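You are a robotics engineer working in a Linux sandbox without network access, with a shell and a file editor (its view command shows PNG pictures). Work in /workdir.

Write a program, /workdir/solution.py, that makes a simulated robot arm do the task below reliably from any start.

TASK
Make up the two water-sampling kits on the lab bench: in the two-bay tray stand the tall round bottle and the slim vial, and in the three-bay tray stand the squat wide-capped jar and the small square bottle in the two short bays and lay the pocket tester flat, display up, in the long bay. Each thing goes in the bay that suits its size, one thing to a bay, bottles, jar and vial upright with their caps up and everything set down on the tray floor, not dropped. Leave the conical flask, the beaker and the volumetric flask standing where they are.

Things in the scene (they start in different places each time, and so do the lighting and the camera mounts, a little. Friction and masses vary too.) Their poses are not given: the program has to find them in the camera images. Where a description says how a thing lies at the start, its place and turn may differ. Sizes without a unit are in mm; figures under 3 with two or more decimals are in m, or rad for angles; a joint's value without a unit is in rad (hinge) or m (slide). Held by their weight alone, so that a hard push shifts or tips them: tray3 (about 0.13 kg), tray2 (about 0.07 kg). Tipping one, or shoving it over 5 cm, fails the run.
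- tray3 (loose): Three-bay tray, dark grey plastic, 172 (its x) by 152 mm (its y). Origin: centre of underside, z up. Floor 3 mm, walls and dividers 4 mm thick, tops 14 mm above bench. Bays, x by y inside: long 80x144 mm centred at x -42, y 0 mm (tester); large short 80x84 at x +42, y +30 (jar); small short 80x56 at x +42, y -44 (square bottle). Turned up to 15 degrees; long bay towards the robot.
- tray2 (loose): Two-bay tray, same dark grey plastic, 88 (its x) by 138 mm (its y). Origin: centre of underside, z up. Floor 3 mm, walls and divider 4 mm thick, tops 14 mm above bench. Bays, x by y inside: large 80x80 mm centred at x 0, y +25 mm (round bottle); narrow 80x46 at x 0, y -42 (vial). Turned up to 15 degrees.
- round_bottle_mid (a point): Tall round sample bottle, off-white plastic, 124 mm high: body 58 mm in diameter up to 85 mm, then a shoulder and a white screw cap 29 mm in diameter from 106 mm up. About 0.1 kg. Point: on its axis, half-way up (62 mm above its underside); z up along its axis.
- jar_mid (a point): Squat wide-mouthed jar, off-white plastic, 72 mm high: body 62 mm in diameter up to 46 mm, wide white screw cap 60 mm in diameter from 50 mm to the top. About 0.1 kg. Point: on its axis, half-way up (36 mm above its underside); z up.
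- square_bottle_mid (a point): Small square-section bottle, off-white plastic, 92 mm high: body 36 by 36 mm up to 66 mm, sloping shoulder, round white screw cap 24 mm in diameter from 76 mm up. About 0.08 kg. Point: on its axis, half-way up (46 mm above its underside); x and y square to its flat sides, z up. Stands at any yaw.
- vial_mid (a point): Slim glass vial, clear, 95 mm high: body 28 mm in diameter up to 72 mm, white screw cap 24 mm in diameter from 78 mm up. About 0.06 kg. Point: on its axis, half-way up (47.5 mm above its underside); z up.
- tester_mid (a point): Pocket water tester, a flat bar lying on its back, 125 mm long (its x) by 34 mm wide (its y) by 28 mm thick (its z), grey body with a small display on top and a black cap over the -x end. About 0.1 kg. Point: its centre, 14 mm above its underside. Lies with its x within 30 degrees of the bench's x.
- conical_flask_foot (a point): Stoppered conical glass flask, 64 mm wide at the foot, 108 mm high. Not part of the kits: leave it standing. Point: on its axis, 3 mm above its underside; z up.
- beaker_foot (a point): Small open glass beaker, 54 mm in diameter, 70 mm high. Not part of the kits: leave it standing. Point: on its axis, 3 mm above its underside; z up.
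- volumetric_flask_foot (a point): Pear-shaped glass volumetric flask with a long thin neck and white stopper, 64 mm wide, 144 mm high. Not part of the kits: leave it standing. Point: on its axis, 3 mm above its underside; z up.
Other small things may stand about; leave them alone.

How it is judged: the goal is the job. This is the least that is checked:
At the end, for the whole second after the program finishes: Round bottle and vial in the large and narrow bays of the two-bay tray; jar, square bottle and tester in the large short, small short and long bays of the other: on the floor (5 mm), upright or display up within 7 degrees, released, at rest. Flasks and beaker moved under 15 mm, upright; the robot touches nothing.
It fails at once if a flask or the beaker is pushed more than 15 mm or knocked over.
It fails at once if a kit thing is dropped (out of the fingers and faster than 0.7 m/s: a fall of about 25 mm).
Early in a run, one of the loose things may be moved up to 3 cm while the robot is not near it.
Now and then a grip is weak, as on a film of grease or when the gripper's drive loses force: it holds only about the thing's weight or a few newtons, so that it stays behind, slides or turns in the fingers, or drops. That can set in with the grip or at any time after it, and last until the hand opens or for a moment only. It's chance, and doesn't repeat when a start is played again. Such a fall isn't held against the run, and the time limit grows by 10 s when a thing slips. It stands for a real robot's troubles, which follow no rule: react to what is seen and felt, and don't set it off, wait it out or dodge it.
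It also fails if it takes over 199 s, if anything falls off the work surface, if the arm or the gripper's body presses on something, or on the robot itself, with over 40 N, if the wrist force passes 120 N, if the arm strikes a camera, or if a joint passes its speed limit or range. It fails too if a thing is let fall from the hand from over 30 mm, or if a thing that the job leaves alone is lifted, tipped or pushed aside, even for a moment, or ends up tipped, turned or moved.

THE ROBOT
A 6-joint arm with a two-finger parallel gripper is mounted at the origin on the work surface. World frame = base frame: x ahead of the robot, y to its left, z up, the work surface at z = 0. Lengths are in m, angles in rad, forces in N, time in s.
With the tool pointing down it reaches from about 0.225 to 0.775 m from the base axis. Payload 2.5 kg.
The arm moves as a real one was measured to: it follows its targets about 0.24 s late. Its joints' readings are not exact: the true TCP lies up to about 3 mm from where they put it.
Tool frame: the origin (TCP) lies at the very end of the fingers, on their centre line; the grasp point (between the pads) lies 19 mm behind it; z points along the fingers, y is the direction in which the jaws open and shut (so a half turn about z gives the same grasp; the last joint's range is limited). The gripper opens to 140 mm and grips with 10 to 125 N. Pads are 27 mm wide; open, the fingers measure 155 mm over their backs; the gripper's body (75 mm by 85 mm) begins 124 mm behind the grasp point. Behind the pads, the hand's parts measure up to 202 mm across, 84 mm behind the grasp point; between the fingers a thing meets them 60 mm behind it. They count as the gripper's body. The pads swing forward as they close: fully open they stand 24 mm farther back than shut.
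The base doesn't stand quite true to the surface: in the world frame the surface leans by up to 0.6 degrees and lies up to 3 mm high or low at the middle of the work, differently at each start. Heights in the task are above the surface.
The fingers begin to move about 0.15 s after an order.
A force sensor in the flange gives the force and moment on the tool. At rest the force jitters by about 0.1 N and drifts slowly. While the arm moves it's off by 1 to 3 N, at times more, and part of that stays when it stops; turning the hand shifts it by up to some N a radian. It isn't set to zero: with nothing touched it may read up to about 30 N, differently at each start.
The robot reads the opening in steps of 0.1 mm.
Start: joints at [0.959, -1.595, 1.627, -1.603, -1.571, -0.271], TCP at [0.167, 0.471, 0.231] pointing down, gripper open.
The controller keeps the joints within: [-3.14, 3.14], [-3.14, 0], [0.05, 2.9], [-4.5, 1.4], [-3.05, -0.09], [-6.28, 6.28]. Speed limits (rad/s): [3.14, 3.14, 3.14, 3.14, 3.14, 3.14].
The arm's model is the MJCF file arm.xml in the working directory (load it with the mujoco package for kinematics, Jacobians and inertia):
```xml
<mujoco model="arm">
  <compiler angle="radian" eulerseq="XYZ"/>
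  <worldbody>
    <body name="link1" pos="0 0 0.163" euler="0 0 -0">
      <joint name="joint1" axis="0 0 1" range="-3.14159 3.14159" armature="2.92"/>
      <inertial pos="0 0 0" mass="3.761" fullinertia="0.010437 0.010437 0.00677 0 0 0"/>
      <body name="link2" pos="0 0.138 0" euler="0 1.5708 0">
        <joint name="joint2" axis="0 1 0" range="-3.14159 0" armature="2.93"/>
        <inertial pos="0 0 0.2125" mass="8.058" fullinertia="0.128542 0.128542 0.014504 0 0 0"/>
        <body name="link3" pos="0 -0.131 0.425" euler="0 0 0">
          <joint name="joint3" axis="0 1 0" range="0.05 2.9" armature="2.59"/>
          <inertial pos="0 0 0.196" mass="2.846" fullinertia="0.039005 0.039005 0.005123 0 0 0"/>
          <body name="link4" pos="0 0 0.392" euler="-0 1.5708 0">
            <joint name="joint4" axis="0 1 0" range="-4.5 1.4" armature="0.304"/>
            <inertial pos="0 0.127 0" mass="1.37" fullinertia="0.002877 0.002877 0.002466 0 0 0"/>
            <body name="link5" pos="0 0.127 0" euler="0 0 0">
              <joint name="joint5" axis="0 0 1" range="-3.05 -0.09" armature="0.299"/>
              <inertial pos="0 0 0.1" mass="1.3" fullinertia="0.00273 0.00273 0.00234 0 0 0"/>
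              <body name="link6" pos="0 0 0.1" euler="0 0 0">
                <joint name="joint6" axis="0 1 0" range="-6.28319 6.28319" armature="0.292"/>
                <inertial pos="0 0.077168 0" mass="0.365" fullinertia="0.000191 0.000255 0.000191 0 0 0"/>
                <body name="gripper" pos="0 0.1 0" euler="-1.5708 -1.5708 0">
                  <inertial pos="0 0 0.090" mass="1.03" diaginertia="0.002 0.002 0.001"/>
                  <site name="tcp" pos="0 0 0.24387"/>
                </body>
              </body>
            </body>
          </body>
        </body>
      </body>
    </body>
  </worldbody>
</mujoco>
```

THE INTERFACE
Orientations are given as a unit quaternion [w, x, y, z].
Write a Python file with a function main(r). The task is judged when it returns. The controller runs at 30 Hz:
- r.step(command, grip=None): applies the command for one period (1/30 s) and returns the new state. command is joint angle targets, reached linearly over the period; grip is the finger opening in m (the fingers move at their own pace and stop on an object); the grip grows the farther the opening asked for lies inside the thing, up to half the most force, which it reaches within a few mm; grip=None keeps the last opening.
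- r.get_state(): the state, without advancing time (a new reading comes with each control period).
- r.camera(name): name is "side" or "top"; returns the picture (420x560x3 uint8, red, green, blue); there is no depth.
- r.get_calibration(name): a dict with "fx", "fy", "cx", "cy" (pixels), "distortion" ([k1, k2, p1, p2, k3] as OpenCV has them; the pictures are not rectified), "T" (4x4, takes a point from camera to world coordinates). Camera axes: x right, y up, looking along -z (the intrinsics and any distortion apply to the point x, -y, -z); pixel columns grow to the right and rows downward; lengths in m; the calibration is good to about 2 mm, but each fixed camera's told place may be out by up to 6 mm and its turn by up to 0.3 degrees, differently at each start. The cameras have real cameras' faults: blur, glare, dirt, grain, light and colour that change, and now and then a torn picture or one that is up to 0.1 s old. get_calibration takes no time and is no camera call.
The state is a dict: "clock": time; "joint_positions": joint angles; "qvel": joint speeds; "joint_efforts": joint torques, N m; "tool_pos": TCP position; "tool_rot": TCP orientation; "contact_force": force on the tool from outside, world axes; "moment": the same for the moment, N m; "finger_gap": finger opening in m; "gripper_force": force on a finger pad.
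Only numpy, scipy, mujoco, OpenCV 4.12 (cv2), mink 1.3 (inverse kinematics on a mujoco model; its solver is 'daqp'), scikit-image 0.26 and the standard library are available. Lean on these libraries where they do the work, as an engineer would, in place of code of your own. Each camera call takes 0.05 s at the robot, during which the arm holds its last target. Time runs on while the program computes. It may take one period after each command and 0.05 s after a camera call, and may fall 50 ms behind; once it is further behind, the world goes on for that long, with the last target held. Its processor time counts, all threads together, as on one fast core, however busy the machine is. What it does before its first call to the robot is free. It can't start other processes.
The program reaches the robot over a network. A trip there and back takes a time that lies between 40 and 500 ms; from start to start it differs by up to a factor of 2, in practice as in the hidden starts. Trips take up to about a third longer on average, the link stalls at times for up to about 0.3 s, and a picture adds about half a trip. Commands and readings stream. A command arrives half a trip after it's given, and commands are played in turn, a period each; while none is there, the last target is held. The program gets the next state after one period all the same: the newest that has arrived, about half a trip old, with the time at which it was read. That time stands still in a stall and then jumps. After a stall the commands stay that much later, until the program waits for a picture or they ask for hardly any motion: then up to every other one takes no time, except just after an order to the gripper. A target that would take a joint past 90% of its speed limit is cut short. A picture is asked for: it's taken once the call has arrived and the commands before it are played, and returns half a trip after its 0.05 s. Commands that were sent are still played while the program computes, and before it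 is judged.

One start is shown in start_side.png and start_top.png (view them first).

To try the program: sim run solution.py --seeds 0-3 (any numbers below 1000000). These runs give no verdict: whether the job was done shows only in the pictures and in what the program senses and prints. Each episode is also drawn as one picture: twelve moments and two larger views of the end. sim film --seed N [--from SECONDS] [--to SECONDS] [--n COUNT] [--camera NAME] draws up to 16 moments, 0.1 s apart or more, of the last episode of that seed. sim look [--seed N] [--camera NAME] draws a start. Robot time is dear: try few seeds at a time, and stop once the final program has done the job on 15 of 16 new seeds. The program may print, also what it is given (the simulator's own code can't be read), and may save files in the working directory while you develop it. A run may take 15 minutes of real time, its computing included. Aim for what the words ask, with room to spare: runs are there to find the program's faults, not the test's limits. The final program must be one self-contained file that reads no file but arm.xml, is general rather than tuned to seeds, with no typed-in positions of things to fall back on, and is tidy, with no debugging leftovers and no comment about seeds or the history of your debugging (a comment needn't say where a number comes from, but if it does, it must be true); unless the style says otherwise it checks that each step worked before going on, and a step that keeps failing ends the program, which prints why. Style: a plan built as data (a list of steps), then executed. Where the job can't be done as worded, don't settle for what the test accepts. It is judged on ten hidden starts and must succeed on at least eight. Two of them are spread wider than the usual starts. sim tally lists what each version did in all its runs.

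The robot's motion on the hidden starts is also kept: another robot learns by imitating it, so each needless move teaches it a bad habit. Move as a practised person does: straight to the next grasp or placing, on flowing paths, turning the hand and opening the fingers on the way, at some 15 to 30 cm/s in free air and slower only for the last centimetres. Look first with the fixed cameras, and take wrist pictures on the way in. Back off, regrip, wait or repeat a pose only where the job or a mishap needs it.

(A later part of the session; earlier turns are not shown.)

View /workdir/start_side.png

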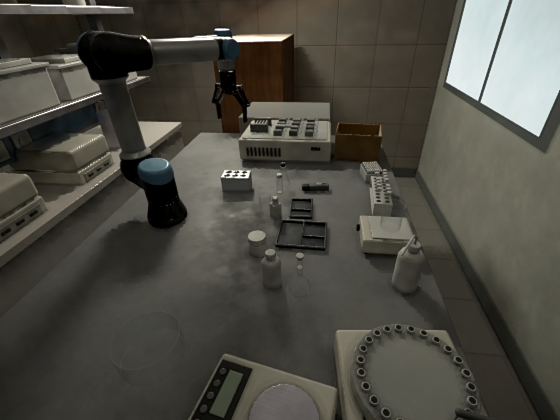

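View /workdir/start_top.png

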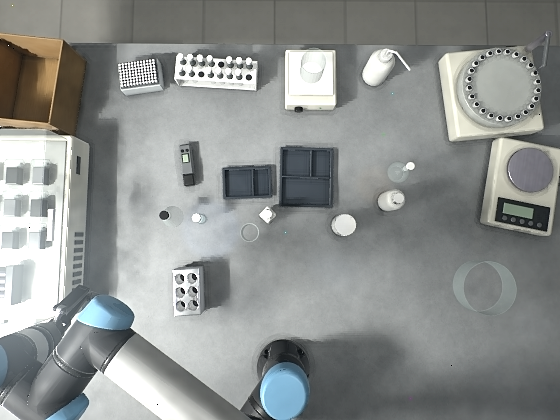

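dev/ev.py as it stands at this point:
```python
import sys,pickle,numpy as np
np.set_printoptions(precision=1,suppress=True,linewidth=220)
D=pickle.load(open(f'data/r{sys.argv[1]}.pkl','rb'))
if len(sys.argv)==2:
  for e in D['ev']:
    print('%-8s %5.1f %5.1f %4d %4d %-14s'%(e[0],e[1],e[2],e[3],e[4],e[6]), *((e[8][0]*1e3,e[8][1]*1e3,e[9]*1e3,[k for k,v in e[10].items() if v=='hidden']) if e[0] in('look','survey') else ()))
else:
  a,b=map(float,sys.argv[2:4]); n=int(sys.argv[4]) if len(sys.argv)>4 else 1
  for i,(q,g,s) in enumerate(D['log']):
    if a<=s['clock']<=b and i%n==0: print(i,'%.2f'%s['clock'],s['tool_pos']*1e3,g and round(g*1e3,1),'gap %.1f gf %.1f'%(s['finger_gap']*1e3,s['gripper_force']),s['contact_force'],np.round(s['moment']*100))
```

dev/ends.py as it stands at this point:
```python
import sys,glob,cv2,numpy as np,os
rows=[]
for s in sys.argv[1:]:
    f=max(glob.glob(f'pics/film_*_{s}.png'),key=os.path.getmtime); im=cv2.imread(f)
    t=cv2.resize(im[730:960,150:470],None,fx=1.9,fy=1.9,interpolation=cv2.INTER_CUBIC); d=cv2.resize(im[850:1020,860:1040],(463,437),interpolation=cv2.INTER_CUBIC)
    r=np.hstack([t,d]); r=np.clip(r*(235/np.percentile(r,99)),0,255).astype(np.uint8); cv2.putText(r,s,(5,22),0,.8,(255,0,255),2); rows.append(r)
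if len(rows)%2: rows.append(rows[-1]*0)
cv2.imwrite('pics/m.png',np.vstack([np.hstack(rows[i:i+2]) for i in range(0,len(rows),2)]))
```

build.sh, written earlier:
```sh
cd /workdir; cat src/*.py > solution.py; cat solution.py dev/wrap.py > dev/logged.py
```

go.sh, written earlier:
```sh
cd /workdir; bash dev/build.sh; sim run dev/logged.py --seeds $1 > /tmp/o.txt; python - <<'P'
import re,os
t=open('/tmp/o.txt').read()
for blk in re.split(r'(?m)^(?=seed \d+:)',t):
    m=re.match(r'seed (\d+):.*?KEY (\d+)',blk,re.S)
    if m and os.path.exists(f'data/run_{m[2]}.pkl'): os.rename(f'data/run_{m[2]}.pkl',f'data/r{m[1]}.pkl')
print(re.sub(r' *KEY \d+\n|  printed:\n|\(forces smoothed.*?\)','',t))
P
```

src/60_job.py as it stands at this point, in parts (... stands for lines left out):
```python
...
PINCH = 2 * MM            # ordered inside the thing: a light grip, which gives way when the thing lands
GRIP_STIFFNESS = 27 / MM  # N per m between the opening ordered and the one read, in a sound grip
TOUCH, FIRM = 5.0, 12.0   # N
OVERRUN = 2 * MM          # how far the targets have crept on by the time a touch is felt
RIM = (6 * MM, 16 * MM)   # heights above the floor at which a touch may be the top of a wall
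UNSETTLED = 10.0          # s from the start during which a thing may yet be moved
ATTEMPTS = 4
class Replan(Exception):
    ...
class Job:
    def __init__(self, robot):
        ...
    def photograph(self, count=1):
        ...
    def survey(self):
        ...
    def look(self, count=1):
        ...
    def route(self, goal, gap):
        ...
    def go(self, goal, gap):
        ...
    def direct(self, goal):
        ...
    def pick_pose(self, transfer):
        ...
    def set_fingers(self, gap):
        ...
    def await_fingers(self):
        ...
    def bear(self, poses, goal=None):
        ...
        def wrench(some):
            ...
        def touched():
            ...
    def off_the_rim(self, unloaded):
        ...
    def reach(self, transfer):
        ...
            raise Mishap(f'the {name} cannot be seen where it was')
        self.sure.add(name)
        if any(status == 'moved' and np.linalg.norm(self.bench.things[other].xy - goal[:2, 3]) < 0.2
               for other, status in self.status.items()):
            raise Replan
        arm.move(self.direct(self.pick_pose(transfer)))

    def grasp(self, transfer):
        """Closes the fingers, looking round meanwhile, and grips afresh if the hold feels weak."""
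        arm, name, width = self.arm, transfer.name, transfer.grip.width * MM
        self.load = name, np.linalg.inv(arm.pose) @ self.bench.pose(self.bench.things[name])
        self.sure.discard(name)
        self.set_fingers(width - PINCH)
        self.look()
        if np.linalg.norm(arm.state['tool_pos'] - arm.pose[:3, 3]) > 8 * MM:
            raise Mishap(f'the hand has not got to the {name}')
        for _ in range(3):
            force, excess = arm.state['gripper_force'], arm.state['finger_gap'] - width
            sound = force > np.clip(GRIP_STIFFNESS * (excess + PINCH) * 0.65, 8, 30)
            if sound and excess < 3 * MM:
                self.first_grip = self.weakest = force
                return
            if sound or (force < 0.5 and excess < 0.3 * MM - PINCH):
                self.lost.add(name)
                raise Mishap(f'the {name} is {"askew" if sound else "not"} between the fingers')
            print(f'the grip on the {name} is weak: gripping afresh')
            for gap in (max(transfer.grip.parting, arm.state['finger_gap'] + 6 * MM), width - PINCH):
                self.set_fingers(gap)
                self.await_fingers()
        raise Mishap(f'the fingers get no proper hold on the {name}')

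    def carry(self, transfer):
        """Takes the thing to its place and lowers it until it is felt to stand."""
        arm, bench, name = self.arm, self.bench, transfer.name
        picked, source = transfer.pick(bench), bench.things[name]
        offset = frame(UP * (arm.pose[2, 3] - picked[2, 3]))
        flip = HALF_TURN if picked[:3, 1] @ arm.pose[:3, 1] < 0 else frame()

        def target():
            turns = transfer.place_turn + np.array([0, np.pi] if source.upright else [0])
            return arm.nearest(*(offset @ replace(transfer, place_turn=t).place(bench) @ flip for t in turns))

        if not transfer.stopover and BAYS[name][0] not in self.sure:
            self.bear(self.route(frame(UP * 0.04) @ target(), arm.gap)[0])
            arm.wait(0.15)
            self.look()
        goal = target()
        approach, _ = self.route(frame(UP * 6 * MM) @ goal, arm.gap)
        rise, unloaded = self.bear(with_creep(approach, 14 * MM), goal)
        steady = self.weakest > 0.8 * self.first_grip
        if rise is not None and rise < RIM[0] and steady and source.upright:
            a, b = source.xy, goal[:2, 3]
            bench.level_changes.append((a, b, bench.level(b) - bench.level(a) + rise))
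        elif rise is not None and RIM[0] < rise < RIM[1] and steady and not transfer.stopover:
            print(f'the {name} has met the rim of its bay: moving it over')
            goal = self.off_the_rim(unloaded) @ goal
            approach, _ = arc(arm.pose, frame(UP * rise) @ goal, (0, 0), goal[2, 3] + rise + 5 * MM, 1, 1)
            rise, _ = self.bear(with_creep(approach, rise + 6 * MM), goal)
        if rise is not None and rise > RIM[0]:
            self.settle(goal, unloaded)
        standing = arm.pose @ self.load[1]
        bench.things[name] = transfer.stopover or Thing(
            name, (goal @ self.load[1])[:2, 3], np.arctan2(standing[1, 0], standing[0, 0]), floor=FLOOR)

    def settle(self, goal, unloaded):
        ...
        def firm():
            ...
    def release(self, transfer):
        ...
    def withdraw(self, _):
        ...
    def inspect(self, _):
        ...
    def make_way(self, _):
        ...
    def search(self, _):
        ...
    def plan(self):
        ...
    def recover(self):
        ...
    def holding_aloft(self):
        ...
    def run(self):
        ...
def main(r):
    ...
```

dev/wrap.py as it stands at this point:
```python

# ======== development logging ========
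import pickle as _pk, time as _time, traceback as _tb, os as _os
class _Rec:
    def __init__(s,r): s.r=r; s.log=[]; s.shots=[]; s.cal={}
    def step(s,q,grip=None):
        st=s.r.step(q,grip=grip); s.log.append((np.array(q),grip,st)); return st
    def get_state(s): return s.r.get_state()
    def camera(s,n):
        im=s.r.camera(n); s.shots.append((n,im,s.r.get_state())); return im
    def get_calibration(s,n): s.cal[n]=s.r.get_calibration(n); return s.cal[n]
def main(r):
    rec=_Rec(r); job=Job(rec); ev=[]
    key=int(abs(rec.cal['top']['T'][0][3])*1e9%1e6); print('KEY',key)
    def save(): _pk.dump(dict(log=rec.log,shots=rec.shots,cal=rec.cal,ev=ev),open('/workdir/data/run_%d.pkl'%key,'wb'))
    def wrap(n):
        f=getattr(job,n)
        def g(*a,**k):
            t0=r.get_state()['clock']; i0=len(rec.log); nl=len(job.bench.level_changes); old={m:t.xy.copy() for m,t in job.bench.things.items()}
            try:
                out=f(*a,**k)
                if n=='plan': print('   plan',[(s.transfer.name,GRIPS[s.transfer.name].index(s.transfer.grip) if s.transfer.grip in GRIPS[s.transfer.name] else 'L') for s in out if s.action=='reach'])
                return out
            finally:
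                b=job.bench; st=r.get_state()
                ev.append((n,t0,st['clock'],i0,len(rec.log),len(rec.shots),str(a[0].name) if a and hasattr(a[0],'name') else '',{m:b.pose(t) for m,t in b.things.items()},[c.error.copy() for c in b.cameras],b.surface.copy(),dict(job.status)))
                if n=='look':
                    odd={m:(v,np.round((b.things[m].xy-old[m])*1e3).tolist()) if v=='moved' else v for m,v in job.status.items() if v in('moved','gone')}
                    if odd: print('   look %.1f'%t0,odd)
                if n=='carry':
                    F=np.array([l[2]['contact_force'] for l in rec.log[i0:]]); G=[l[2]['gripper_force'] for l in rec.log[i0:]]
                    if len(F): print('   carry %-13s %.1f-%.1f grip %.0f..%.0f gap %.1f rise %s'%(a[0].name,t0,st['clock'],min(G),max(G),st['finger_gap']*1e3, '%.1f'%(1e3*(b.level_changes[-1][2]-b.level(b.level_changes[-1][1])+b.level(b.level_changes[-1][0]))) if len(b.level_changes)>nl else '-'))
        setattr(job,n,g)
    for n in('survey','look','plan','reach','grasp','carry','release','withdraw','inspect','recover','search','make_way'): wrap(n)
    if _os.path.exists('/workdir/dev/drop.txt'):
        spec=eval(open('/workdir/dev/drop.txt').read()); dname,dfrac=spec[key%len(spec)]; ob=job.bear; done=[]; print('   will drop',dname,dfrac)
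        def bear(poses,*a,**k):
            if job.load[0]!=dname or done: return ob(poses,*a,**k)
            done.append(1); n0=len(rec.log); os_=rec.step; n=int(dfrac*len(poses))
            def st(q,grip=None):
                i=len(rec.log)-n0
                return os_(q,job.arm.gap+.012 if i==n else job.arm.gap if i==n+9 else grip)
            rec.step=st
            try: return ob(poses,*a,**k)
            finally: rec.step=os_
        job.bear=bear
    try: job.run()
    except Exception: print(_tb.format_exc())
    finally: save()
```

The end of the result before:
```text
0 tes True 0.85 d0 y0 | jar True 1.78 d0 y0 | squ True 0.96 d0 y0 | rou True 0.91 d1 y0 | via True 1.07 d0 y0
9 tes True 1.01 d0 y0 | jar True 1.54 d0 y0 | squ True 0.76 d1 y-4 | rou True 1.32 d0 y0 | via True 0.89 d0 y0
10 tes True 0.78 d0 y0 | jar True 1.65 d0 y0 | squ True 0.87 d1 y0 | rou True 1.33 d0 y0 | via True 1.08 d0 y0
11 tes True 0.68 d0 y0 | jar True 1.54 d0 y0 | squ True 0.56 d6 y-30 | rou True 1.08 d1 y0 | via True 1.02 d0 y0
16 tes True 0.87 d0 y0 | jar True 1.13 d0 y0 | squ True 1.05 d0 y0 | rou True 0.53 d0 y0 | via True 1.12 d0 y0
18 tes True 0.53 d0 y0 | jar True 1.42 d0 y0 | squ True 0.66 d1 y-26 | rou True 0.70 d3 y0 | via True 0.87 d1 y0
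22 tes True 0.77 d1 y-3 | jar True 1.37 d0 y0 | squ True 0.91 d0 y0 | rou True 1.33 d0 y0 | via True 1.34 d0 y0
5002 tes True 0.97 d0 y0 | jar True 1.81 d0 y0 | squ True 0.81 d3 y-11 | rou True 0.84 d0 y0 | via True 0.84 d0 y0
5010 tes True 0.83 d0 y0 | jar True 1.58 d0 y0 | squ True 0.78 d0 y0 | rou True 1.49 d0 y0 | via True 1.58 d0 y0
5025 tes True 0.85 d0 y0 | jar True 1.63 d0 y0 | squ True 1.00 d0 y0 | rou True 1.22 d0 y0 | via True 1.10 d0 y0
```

```bash
cd /workdir && export OMP_NUM_THREADS=1 OPENBLAS_NUM_THREADS=1; python - <<'P'
t=open('src/60_job.py').read()
a=t.index('    def grasp(self, transfer):'); b=t.index('    def carry(self, transfer):')
t=t[:a]+'''    def grasp(self, transfer):
        """Closes the fingers, looking round meanwhile, and grips afresh if the hold feels wrong."""
        arm, name, width = self.arm, transfer.name, transfer.grip.width * MM
        thing, twist = self.bench.things[name], 0.0
        self.load = name, np.linalg.inv(arm.pose) @ self.bench.pose(thing)
        self.sure.discard(name)
        self.set_fingers(width - PINCH)
        self.look()
        if np.linalg.norm(arm.state['tool_pos'] - arm.pose[:3, 3]) > 8 * MM:
            raise Mishap(f'the hand has not got to the {name}')
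        for attempt in itertools.count(1):
            force, excess = arm.state['gripper_force'], arm.state['finger_gap'] - width
            strong = force > np.clip(GRIP_STIFFNESS * (excess + PINCH) * 0.65, 8, 30)
            if strong and excess < 3 * MM:
                self.first_grip = self.weakest = force
                return
            empty = force < 0.5 and excess < 0.3 * MM - PINCH
            cornered = strong and name == 'square bottle' and thing.upright
            if empty or (strong and not cornered) or attempt == 3:
                self.lost.add(name)
                raise Mishap(f'the fingers get no proper hold on the {name}')
            print(f'the grip on the {name} is {"askew" if cornered else "weak"}: gripping afresh')
            self.set_fingers(transfer.grip.opening if cornered else transfer.grip.parting)
            self.await_fingers()
            if cornered:  # the gap tells how far the hand is turned from the flats, but not which way
                twist = -2 * twist or np.radians(np.interp(excess / MM, (3, 7, 11), (12, 22, 40)))
                thing.yaw += twist
                arm.move(self.direct(frame(arm.pose[:3, 3], twist) @ frame(-arm.pose[:3, 3]) @ arm.pose))
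            self.set_fingers(width - PINCH)
            self.await_fingers()

'''+t[b:]
t=t.replace("arm.move(self.direct(frame(arm.pose[:3, 3], twist) @ frame(-arm.pose[:3, 3]) @ arm.pose))","arm.move(self.direct(arm.pose @ frame(yaw=-twist)))")
open('src/60_job.py','w').write(t)
w=open('dev/wrap.py').read()
w=w.replace("    try: job.run()","""    if _os.path.exists('/workdir/dev/twist.txt'):
        op=job.plan; tw=[float(open('/workdir/dev/twist.txt').read())]
        def plan():
            if tw and r.get_state()['clock']>10: job.bench.things['square bottle'].yaw+=np.radians(tw.pop()); print('   twisted')
            return op()
        job.plan=plan
    try: job.run()""")
open('dev/wrap.py','w').write(w)
P
echo 27 > dev/twist.txt; bash dev/go.sh 23 | grep -v "'beaker': 'gone'}$"; rm dev/twist.txt; python dev/ev.py 23 | grep grasp
```

```text
seed 23: ran (48.12 s, 3.55 s of it while the program computed)
  peaks : {'wrist_N': 26.13, 'joint_speed': 0.49}
       plan [('vial', 0), ('round bottle', 0), ('tester', 0), ('jar', 0), ('square bottle', 0)]
    the square bottle has moved
       look 8.2 {'square bottle': ('moved', [-13.0, -12.0])}
       carry vial          9.0-13.7 grip 21..21 gap 26.8 rise 0.9
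       twisted
       plan [('round bottle', 0), ('tester', 0), ('jar', 0), ('square bottle', 0)]
       carry round bottle  16.9-20.2 grip 21..21 gap 56.8 rise 0.3
       carry tester        23.4-24.1 grip 0..11 gap 32.0 rise -
    carry (tester): the tester slipped out of the fingers
       plan [('tester', 0), ('jar', 0), ('square bottle', 0)]
       carry tester        27.0-29.9 grip 24..25 gap 32.9 rise -0.0
       carry jar           32.8-35.5 grip 20..20 gap 60.7 rise 1.0
    the grip on the square bottle is askew: gripping afresh
    the grip on the square bottle is weak: gripping afresh
       carry square bottle 42.0-44.7 grip 27..29 gap 35.1 rise 0.3
    both kits are made up
seed 23 drawn, picture: /workdir/pics/film_47_23.png
1 run

grasp      8.1   9.0  113  119 vial          
grasp     16.1  16.9  313  319 round bottle  
grasp     22.7  23.4  492  498 tester        
grasp     26.2  27.0  551  557 tester        
grasp     32.0  32.8  709  715 jar           
grasp     37.8  42.0  866  976 square bottle
```

```bash
cd /workdir && export OMP_NUM_THREADS=1; python dev/ev.py 23 37.7 42.3 4; python dev/ev.py 23 23.2 27 4
```

```text
864 37.77 [463.9  15.   47.7] None gap 64.0 gf 0.0 [-8.5  4.  -0. ] [-3. -4. 14.]
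868 37.90 [464.   15.   40.7] 49.0 gap 64.0 gf 0.0 [-9.1  3.  -1.4] [-4. -6. 15.]
872 38.58 [464.5  14.9  39.5] 39.0 gap 44.6 gf 61.1 [-9.8  3.9  7.6] [ 8. 36. 16.]
876 38.71 [464.5  14.9  39.5] 59.0 gap 44.6 gf 61.1 [-9.6  3.8  7.2] [ 8. 35. 16.]
880 38.84 [464.5  14.9  39.5] None gap 44.6 gf 61.1 [-9.4  3.9  7.4] [ 8. 35. 16.]
884 38.98 [464.1  15.   39.1] None gap 57.4 gf 0.0 [-9.   3.7 -0.6] [-3. -6. 14.]
888 39.11 [464.1  15.   39. ] None gap 64.0 gf 0.0 [-9.   3.8 -0.6] [-3. -6. 14.]
892 39.24 [464.1  15.   39. ] None gap 64.0 gf 0.0 [-9.   3.9 -0.5] [-3. -5. 14.]
896 39.38 [464.1  15.   39. ] None gap 64.0 gf 0.0 [-8.9  4.  -0.5] [-3. -5. 14.]
900 39.51 [464.1  15.   39. ] None gap 64.0 gf 0.0 [-9.1  4.1 -0.7] [-2. -5. 14.]
904 39.64 [464.1  15.   39. ] None gap 64.0 gf 0.0 [-8.3  5.6  0.2] [-2. -5. 11.]
908 39.77 [464.1  15.   39. ] None gap 64.0 gf 0.0 [-9.   5.1 -0.3] [-3. -6.  6.]
912 39.91 [464.1  15.   39. ] None gap 64.0 gf 0.0 [-9.3  4.7 -1.2] [-3. -6.  1.]
916 40.04 [464.1  15.   39. ] 59.0 gap 64.0 gf 0.0 [-9.   5.6  0.2] [-4. -7. -6.]
920 40.17 [464.1  15.   39. ] 39.0 gap 64.0 gf 0.0 [-8.6  6.3 -0.9] [-3. -6. -8.]
924 40.31 [464.1  15.   39. ] None gap 60.5 gf 0.0 [-8.8  5.9 -0.8] [-3. -6. -9.]
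928 40.44 [464.6  14.9  39.5] None gap 45.3 gf 61.1 [-10.2   6.7   7.6] [ 10.  44. -11.]
932 40.58 [464.4  14.9  39.4] None gap 37.0 gf 11.7 [-11.8   4.8  -7.2] [ -34. -108.   21.]
936 40.71 [464.1  14.9  39.1] 37.0 gap 35.8 gf 3.8 [-8.8  5.8 -0.8] [-8. -5. -9.]
940 40.84 [464.1  15.   39. ] 49.0 gap 35.9 gf 2.5 [-9.2  5.7 -0.5] [-5. -7. -8.]
944 40.98 [464.1  15.   39. ] None gap 36.8 gf 0.0 [-9.   5.8 -0.4] [-4. -5. -9.]
948 41.11 [464.1  15.   39. ] None gap 48.3 gf 0.0 [-9.5  5.5 -0.8] [-3. -7. -8.]
952 41.24 [464.1  15.   39. ] None gap 51.9 gf 0.0 [-9.2  6.  -0.5] [-3. -6. -8.]
956 41.38 [464.1  15.   39. ] 49.0 gap 51.9 gf 0.0 [-9.1  5.9 -0.5] [-3. -7. -8.]
960 41.51 [464.1  15.   39. ] 37.0 gap 51.9 gf 0.0 [-9.2  5.9 -0.7] [-4. -6. -9.]
964 41.64 [464.1  15.   39. ] None gap 49.7 gf 0.0 [-9.1  5.9 -0.7] [-2. -5. -9.]
968 41.77 [464.1  14.9  39. ] None gap 37.7 gf 0.0 [-9.2  5.7 -0.6] [-3. -6. -9.]
972 41.91 [464.2  14.9  39.2] None gap 35.1 gf 27.5 [-9.3  6.   1.7] [ 1. -0. -9.]
976 42.04 [464.2  15.   39.1] None gap 35.1 gf 27.5 [-9.5  6.   1.7] [ 1. -0. -9.]
980 42.17 [464.2  15.   39.2] None gap 35.1 gf 27.5 [-9.3  5.7  1.8] [ 1. -1. -9.]
500 23.53 [ 491.5 -246.    13.5] None gap 33.9 gf 3.1 [-11.3   8.7  -0.2] [ -5. -11. -43.]
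504 23.67 [ 491.5 -246.    13.5] None gap 33.9 gf 2.7 [-11.    8.7  -1.3] [ -5. -10. -44.]
508 23.80 [ 491.3 -245.8   16.5] None gap 33.9 gf 2.5 [-11.    8.3  -2.7] [  0. -13. -42.]
512 23.93 [ 491.2 -245.8   29.7] None gap 33.9 gf 1.7 [-11.2   8.1  -2.3] [ -4.  -6. -41.]
516 24.07 [ 491.9 -245.1   51.5] None gap 32.0 gf 0.0 [-12.6   7.2  -0.5] [ -9.  -8. -44.]
520 24.20 [ 495.1 -236.6   70.6] 45.3 gap 32.0 gf 0.0 [-10.1   8.1  -0.1] [-13.  -5. -42.]
524 25.33 [ 497.9 -227.7   77.5] None gap 51.9 gf 0.0 [-11.    7.8  -1.8] [ -1. -10. -40.]
528 25.47 [ 497.9 -227.7   77.5] 62.0 gap 51.9 gf 0.0 [-11.    7.9  -1.4] [ -1. -10. -39.]
532 25.60 [ 496.9 -230.4   76.8] None gap 51.9 gf 0.0 [-11.2   9.6  -1.7] [ 10. -12. -42.]
536 25.73 [ 493.3 -240.    71.3] None gap 61.3 gf 0.0 [-12.1   8.3  -0.6] [-13.  -2. -45.]
540 25.87 [ 491.8 -244.2   58.3] None gap 62.0 gf 0.0 [-12.4  10.   -0.7] [ -6.  -6. -44.]
544 26.00 [ 491.5 -244.6   40.6] None gap 62.0 gf 0.0 [-11.2   7.   -2.2] [ -3.  -5. -43.]
548 26.13 [ 491.3 -244.5   24.7] None gap 62.0 gf 0.0 [-12.4   7.9  -1.4] [ -2.  -7. -43.]
552 26.27 [ 491.3 -244.4   15.7] 52.0 gap 62.0 gf 0.0 [-11.9   8.6  -0.9] [ -3.  -8. -43.]
556 26.40 [ 491.3 -244.5   13.3] 32.0 gap 62.0 gf 0.0 [-11.1   8.1  -0.7] [ -2.  -6. -41.]
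```

```bash
cd /workdir && python - <<'P'
f='src/60_job.py'; t=open(f).read()
a="twist = -2 * twist or np.radians(np.interp(excess / MM, (3, 7, 11), (12, 22, 40)))"
assert a in t
open(f,'w').write(t.replace(a,"twist = -2 * twist if twist else np.radians(np.interp(excess / MM, (3, 7, 11), (12, 22, 40)))"))
P
bash dev/build.sh; awk 'length>120' solution.py; md5sum solution.py; sim run solution.py --seeds 100-103; python dev/ends.py 100 101 102 103
```

View /workdir/pics/m.png

```text
1e2a8e61fe0bfcc95a03f77f5f058e23  solution.py
seed 100: ran (44.58 s, 4.08 s of it while the program computed)
  peaks (forces smoothed over 0.04 s; joint_speed as a share of its limit): {'wrist_N': 30.62, 'joint_speed': 0.4}
  printed:
    the three-bay tray has moved
    both kits are made up
seed 101: ran (43.69 s, 3.89 s of it while the program computed)
  peaks (forces smoothed over 0.04 s; joint_speed as a share of its limit): {'wrist_N': 30.32, 'joint_speed': 0.37}
  printed:
    the vial has moved
    both kits are made up
seed 102: ran (44.63 s, 3.87 s of it while the program computed)
  peaks (forces smoothed over 0.04 s; joint_speed as a share of its limit): {'wrist_N': 33.45, 'joint_speed': 0.34}
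  printed:
    the round bottle has moved
    both kits are made up
seed 103: ran (40.88 s, 2.54 s of it while the program computed)
  peaks (forces smoothed over 0.04 s; joint_speed as a share of its limit): {'wrist_N': 46.9, 'joint_speed': 0.31}
  printed:
    the tester has moved
    both kits are made up
seed 100 drawn, picture: /workdir/pics/film_51_100.png
seed 101 drawn, picture: /workdir/pics/film_51_101.png
seed 102 drawn, picture: /workdir/pics/film_51_102.png
seed 103 drawn, picture: /workdir/pics/film_51_103.png
4 run
```

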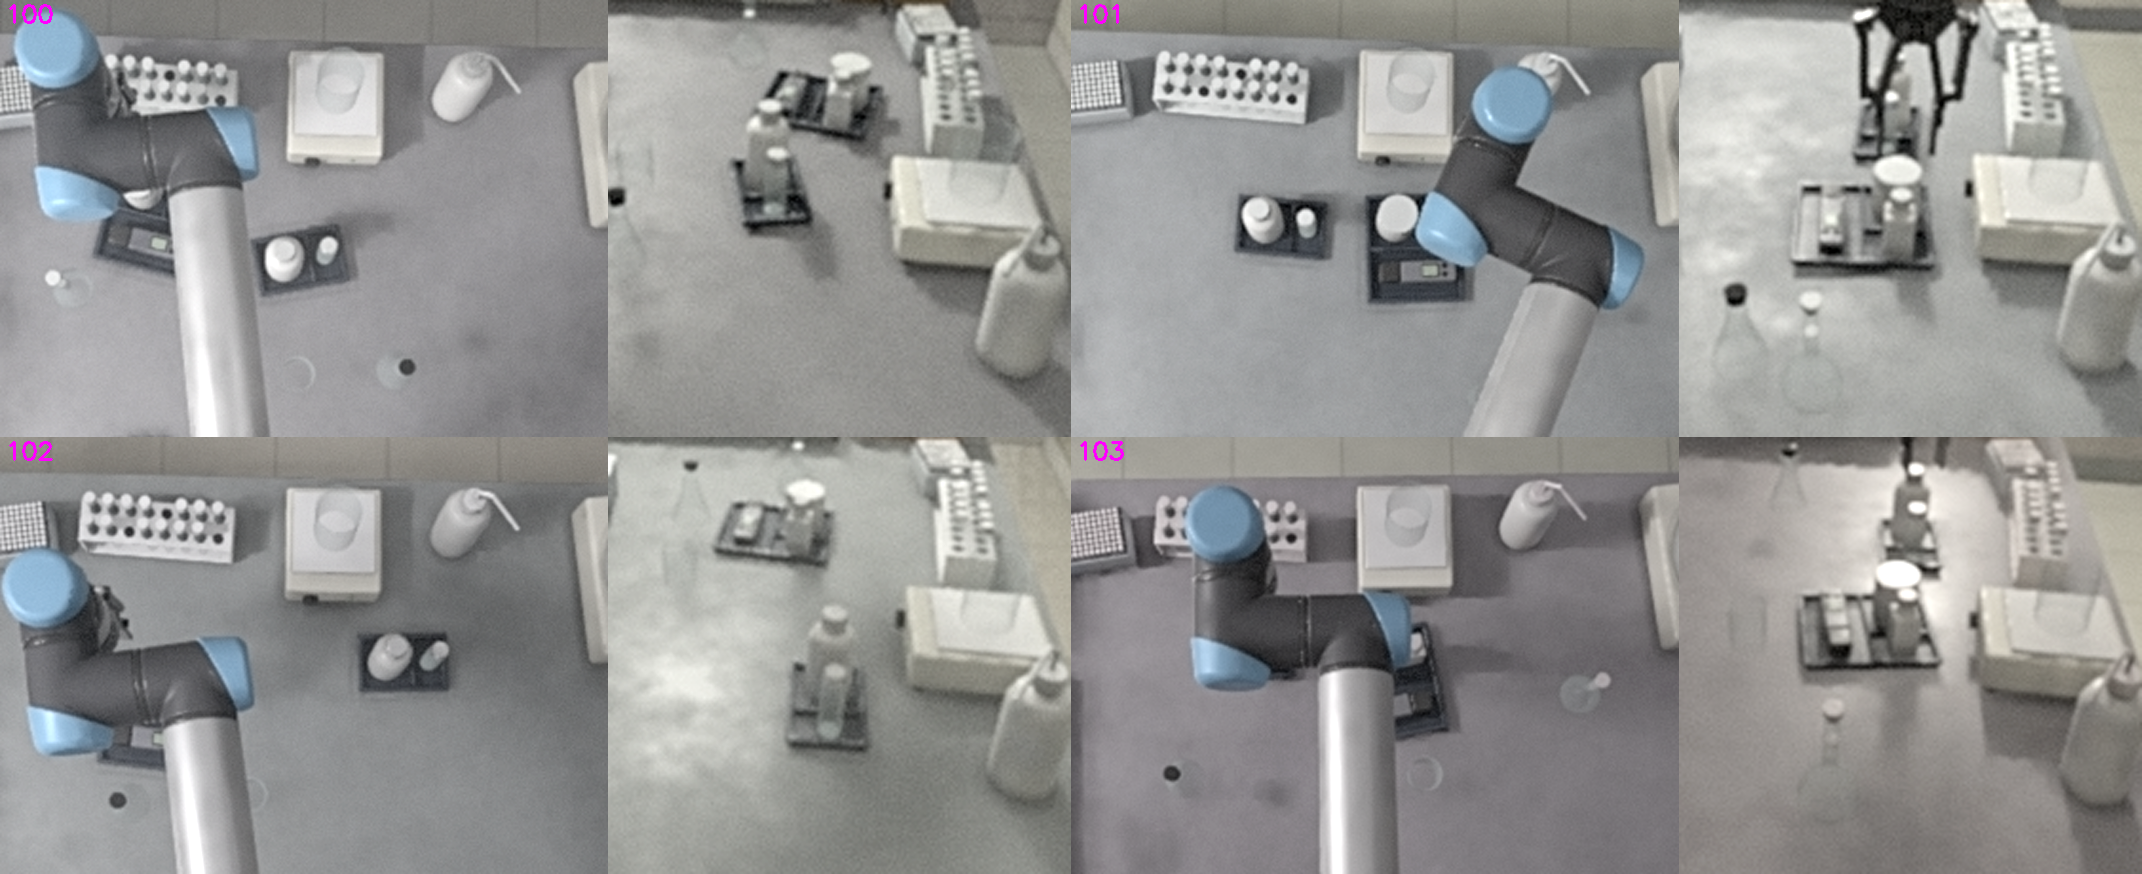

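```bash
cd /workdir && sim run solution.py --seeds 104-107 | sed 's/(forces.*limit)//' | grep -v drawn; python dev/ends.py 104 105 106 107
```

View /workdir/pics/m.png

```text
seed 104: ran (45.98 s, 3.17 s of it while the program computed)
  peaks : {'wrist_N': 27.43, 'joint_speed': 0.28}
  printed:
    the three-bay tray has moved
    both kits are made up
seed 105: ran (42.47 s, 3.47 s of it while the program computed)
  peaks : {'wrist_N': 43.26, 'joint_speed': 0.26}
  printed:
    the square bottle has moved
    both kits are made up
seed 106: ran (41.42 s, 3.72 s of it while the program computed)
  peaks : {'wrist_N': 31.18, 'joint_speed': 0.46}
  printed:
    the three-bay tray has moved
    both kits are made up
seed 107: ran (44.79 s, 3.72 s of it while the program computed)
  peaks : {'wrist_N': 20.36, 'joint_speed': 0.38}
  printed:
    the two-bay tray has moved
    both kits are made up
4 run
```

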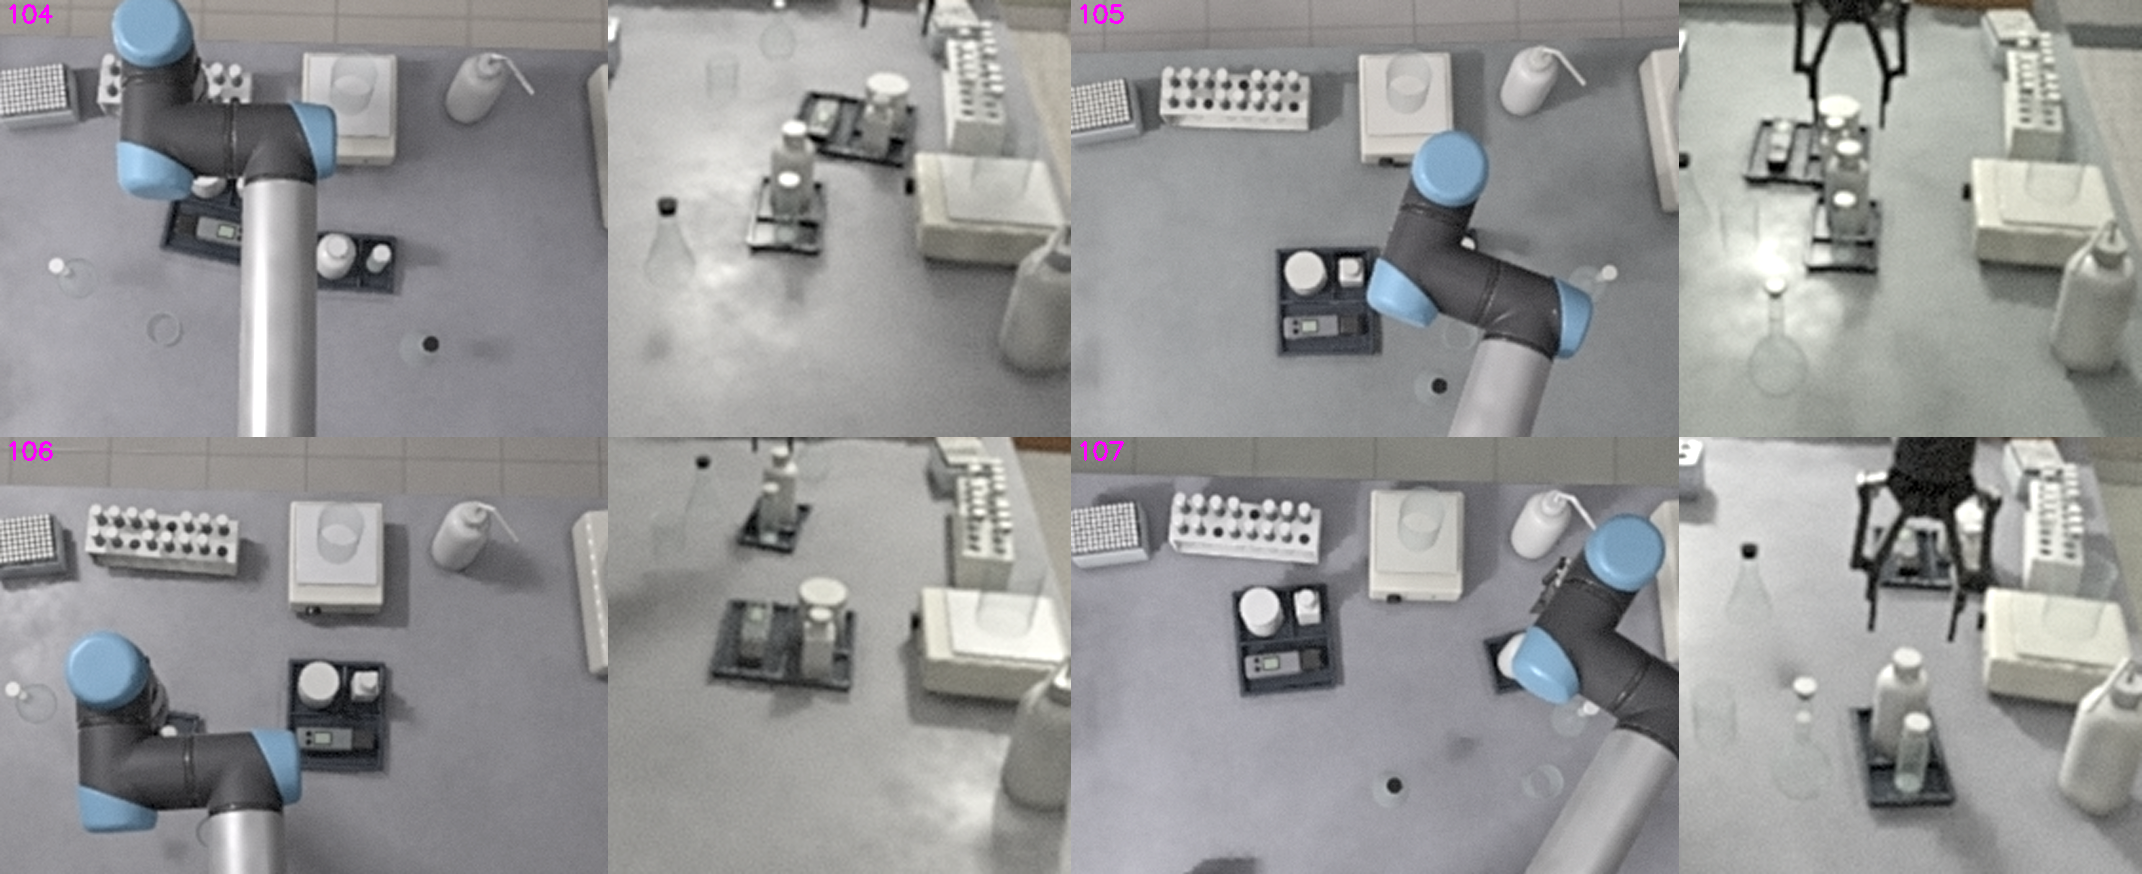

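```bash
cd /workdir && sim run solution.py --seeds 108-111 | sed 's/(forces.*limit)//' | grep -v drawn; python dev/ends.py 108 109 110 111
```

View /workdir/pics/m.png

```text
seed 108: ran (44.0 s, 4.64 s of it while the program computed)
  peaks : {'wrist_N': 26.22, 'joint_speed': 0.35}
  printed:
    the vial has moved
    carry (tester): the tester slipped out of the fingers
    both kits are made up
seed 109: ran (45.63 s, 3.63 s of it while the program computed)
  peaks : {'wrist_N': 31.49, 'joint_speed': 0.3}
  printed:
    the three-bay tray has moved
    both kits are made up
seed 110: ran (43.21 s, 3.87 s of it while the program computed)
  peaks : {'wrist_N': 31.21, 'joint_speed': 0.26}
  printed:
    the jar has moved
    both kits are made up
seed 111: ran (47.25 s, 4.07 s of it while the program computed)
  peaks : {'wrist_N': 35.63, 'joint_speed': 0.61}
  printed:
    the tester has moved
    the grip on the tester is weak: gripping afresh
    carry (vial): the vial slipped out of the fingers
    the grip on the round bottle is weak: gripping afresh
    both kits are made up
4 run
```

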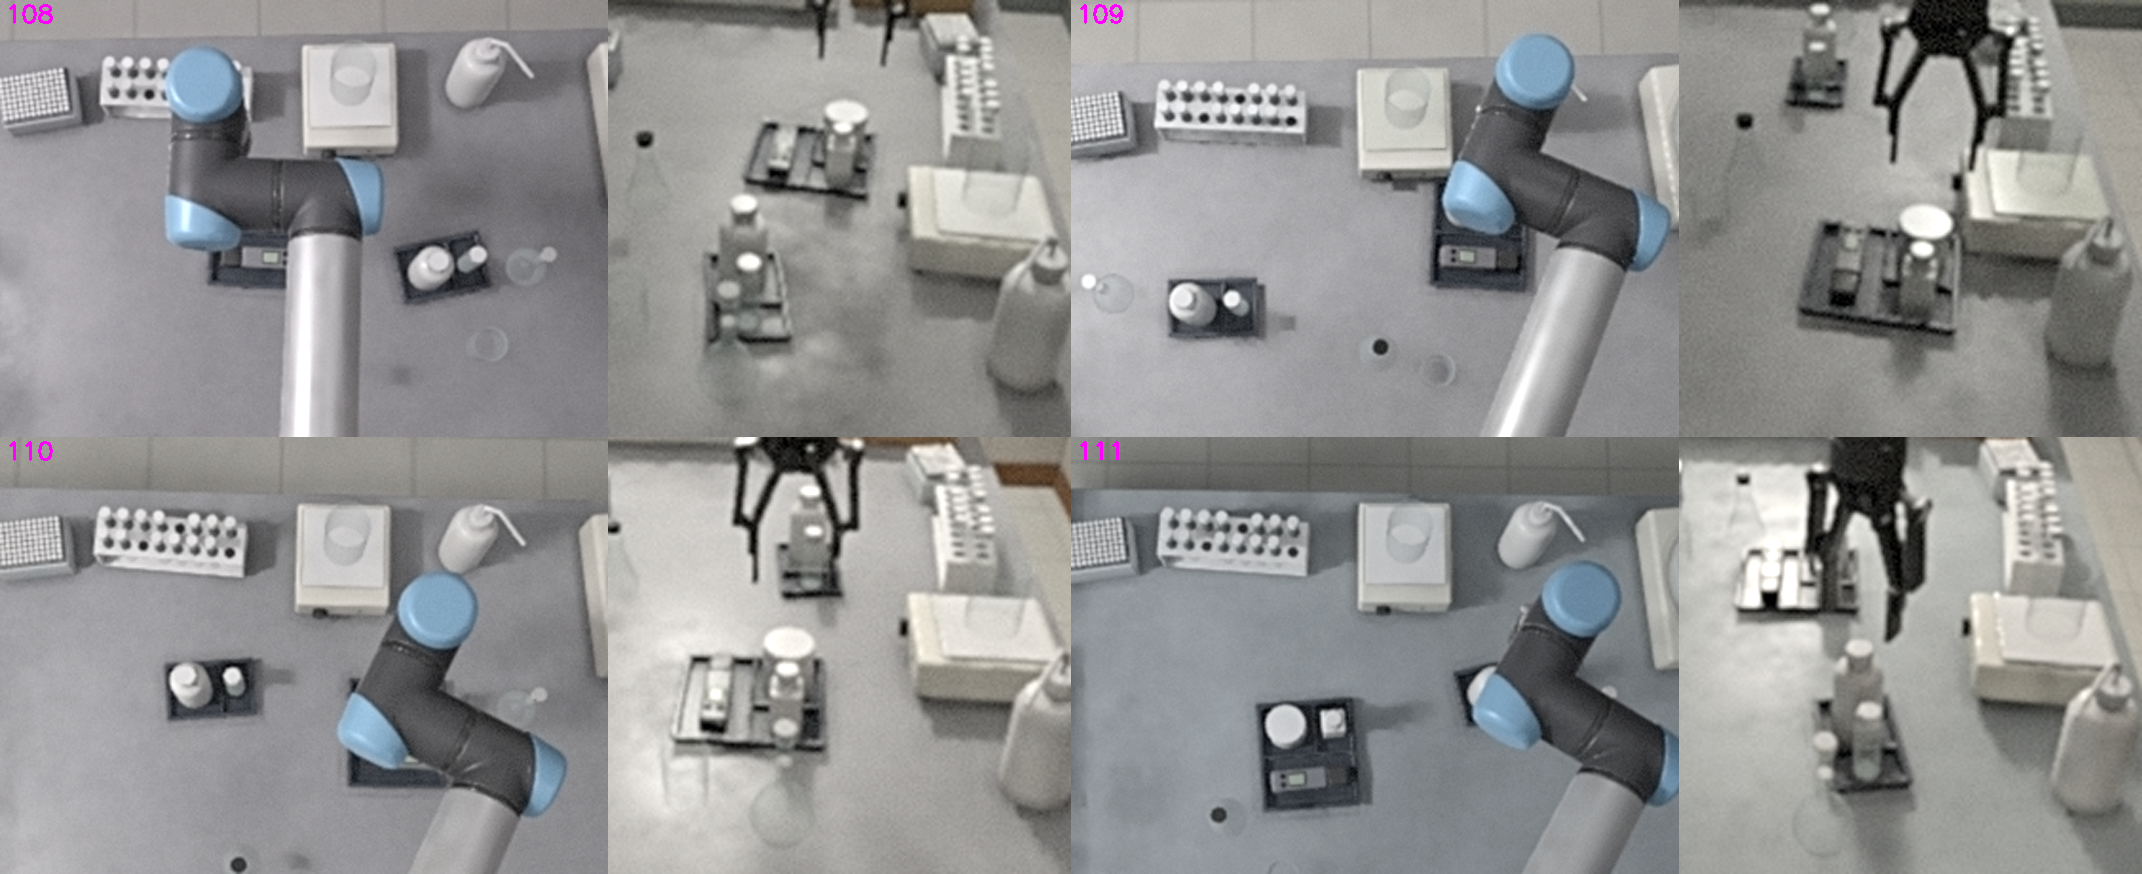

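```bash
cd /workdir && sim run solution.py --seeds 112-115 | sed 's/(forces.*limit)//' | grep -v drawn; python dev/ends.py 112 113 114 115; sim tally; md5sum solution.py
```

View /workdir/pics/m.png

```text
seed 112: ran (41.47 s, 3.42 s of it while the program computed)
  peaks : {'wrist_N': 24.09, 'joint_speed': 0.59}
  printed:
    the tester has moved
    both kits are made up
seed 113: ran (43.13 s, 4.31 s of it while the program computed)
  peaks : {'wrist_N': 30.29, 'joint_speed': 0.38}
  printed:
    carry (round bottle): the round bottle slipped out of the fingers
    the square bottle has moved
    both kits are made up
seed 114: ran (44.7 s, 2.98 s of it while the program computed)
  peaks : {'wrist_N': 33.36, 'joint_speed': 0.42}
  printed:
    the three-bay tray has moved
    both kits are made up
seed 115: ran (44.87 s, 4.63 s of it while the program computed)
  peaks : {'wrist_N': 40.74, 'joint_speed': 0.35}
  printed:
    the three-bay tray has moved
    both kits are made up
4 run
version 1, dev/capture.py: 4 runs, on seeds 0-3; peak wrist force 0 N, highest fall 0 mm, largest shift of a thing to be left alone 0 mm
version 2, dev/capture.py: 16 runs, on seeds 4-19; peak wrist force 0 N, highest fall 0 mm, largest shift of a thing to be left alone 0 mm
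version 3, dev/exp1.py: 1 runs, on seeds 1; peak wrist force 85 N, highest fall 0 mm, largest shift of a thing to be left alone 0 mm
version 4, dev/exp1.py: 1 runs, on seeds 1; peak wrist force 85 N, highest fall 0 mm, largest shift of a thing to be left alone 0 mm
version 5, dev/logged.py: 10 runs, on seeds 0-1,9-12,15-18; peak wrist force 36 N, highest fall 0 mm, largest shift of a thing to be left alone 0 mm
version 6, dev/logged.py: 4 runs, on seeds 18-21; peak wrist force 32 N, highest fall 0 mm, largest shift of a thing to be left alone 0 mm
version 7, dev/logged.py: 4 runs, on seeds 22-25; peak wrist force 75 N, highest fall 80 mm, largest shift of a thing to be left alone 0 mm
version 8, dev/logged.py: 6 runs, on seeds 18,23,5002,5010,5014,5025; peak wrist force 52 N, highest fall 0 mm, largest shift of a thing to be left alone 0 mm
version 9, dev/logged.py: 1 runs, on seeds 23; peak wrist force 26 N, highest fall 0 mm, largest shift of a thing to be left alone 0 mm
version 10, solution.py as it stands: 16 runs, on seeds 100-115; peak wrist force 47 N, highest fall 0 mm, largest shift of a thing to be left alone 0 mm
1e2a8e61fe0bfcc95a03f77f5f058e23  solution.py
```

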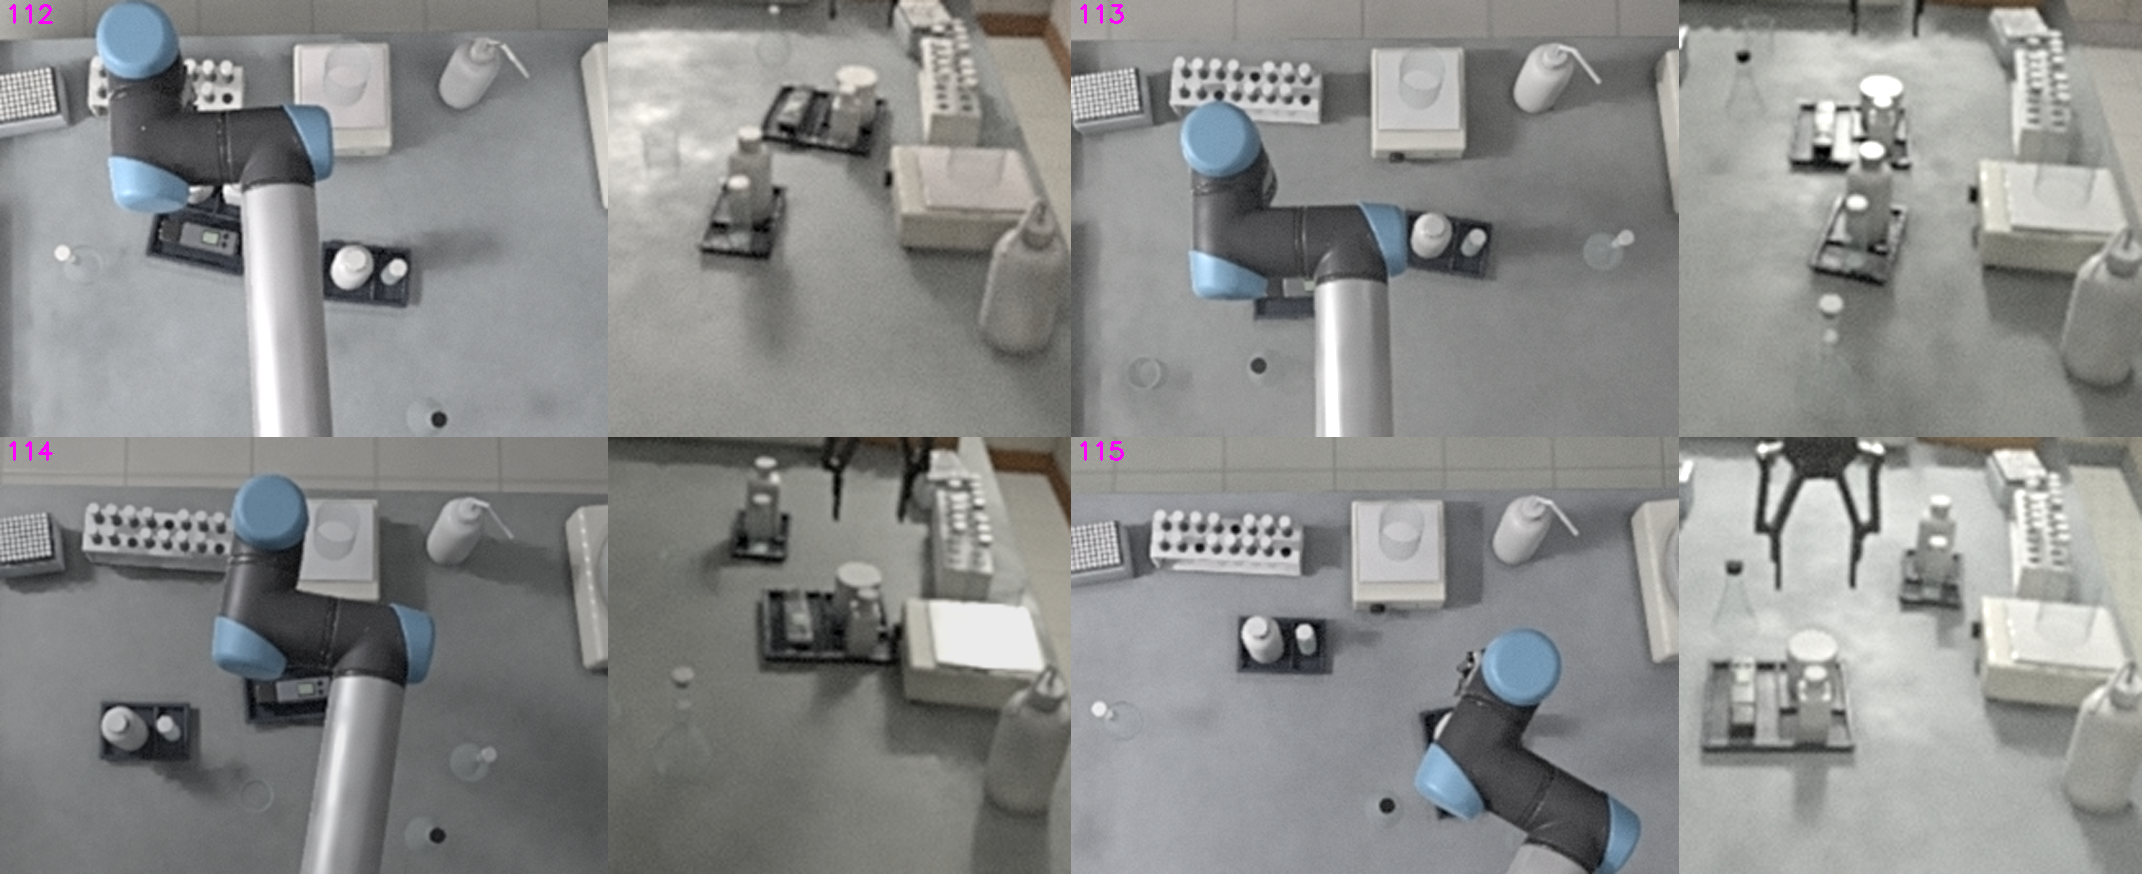

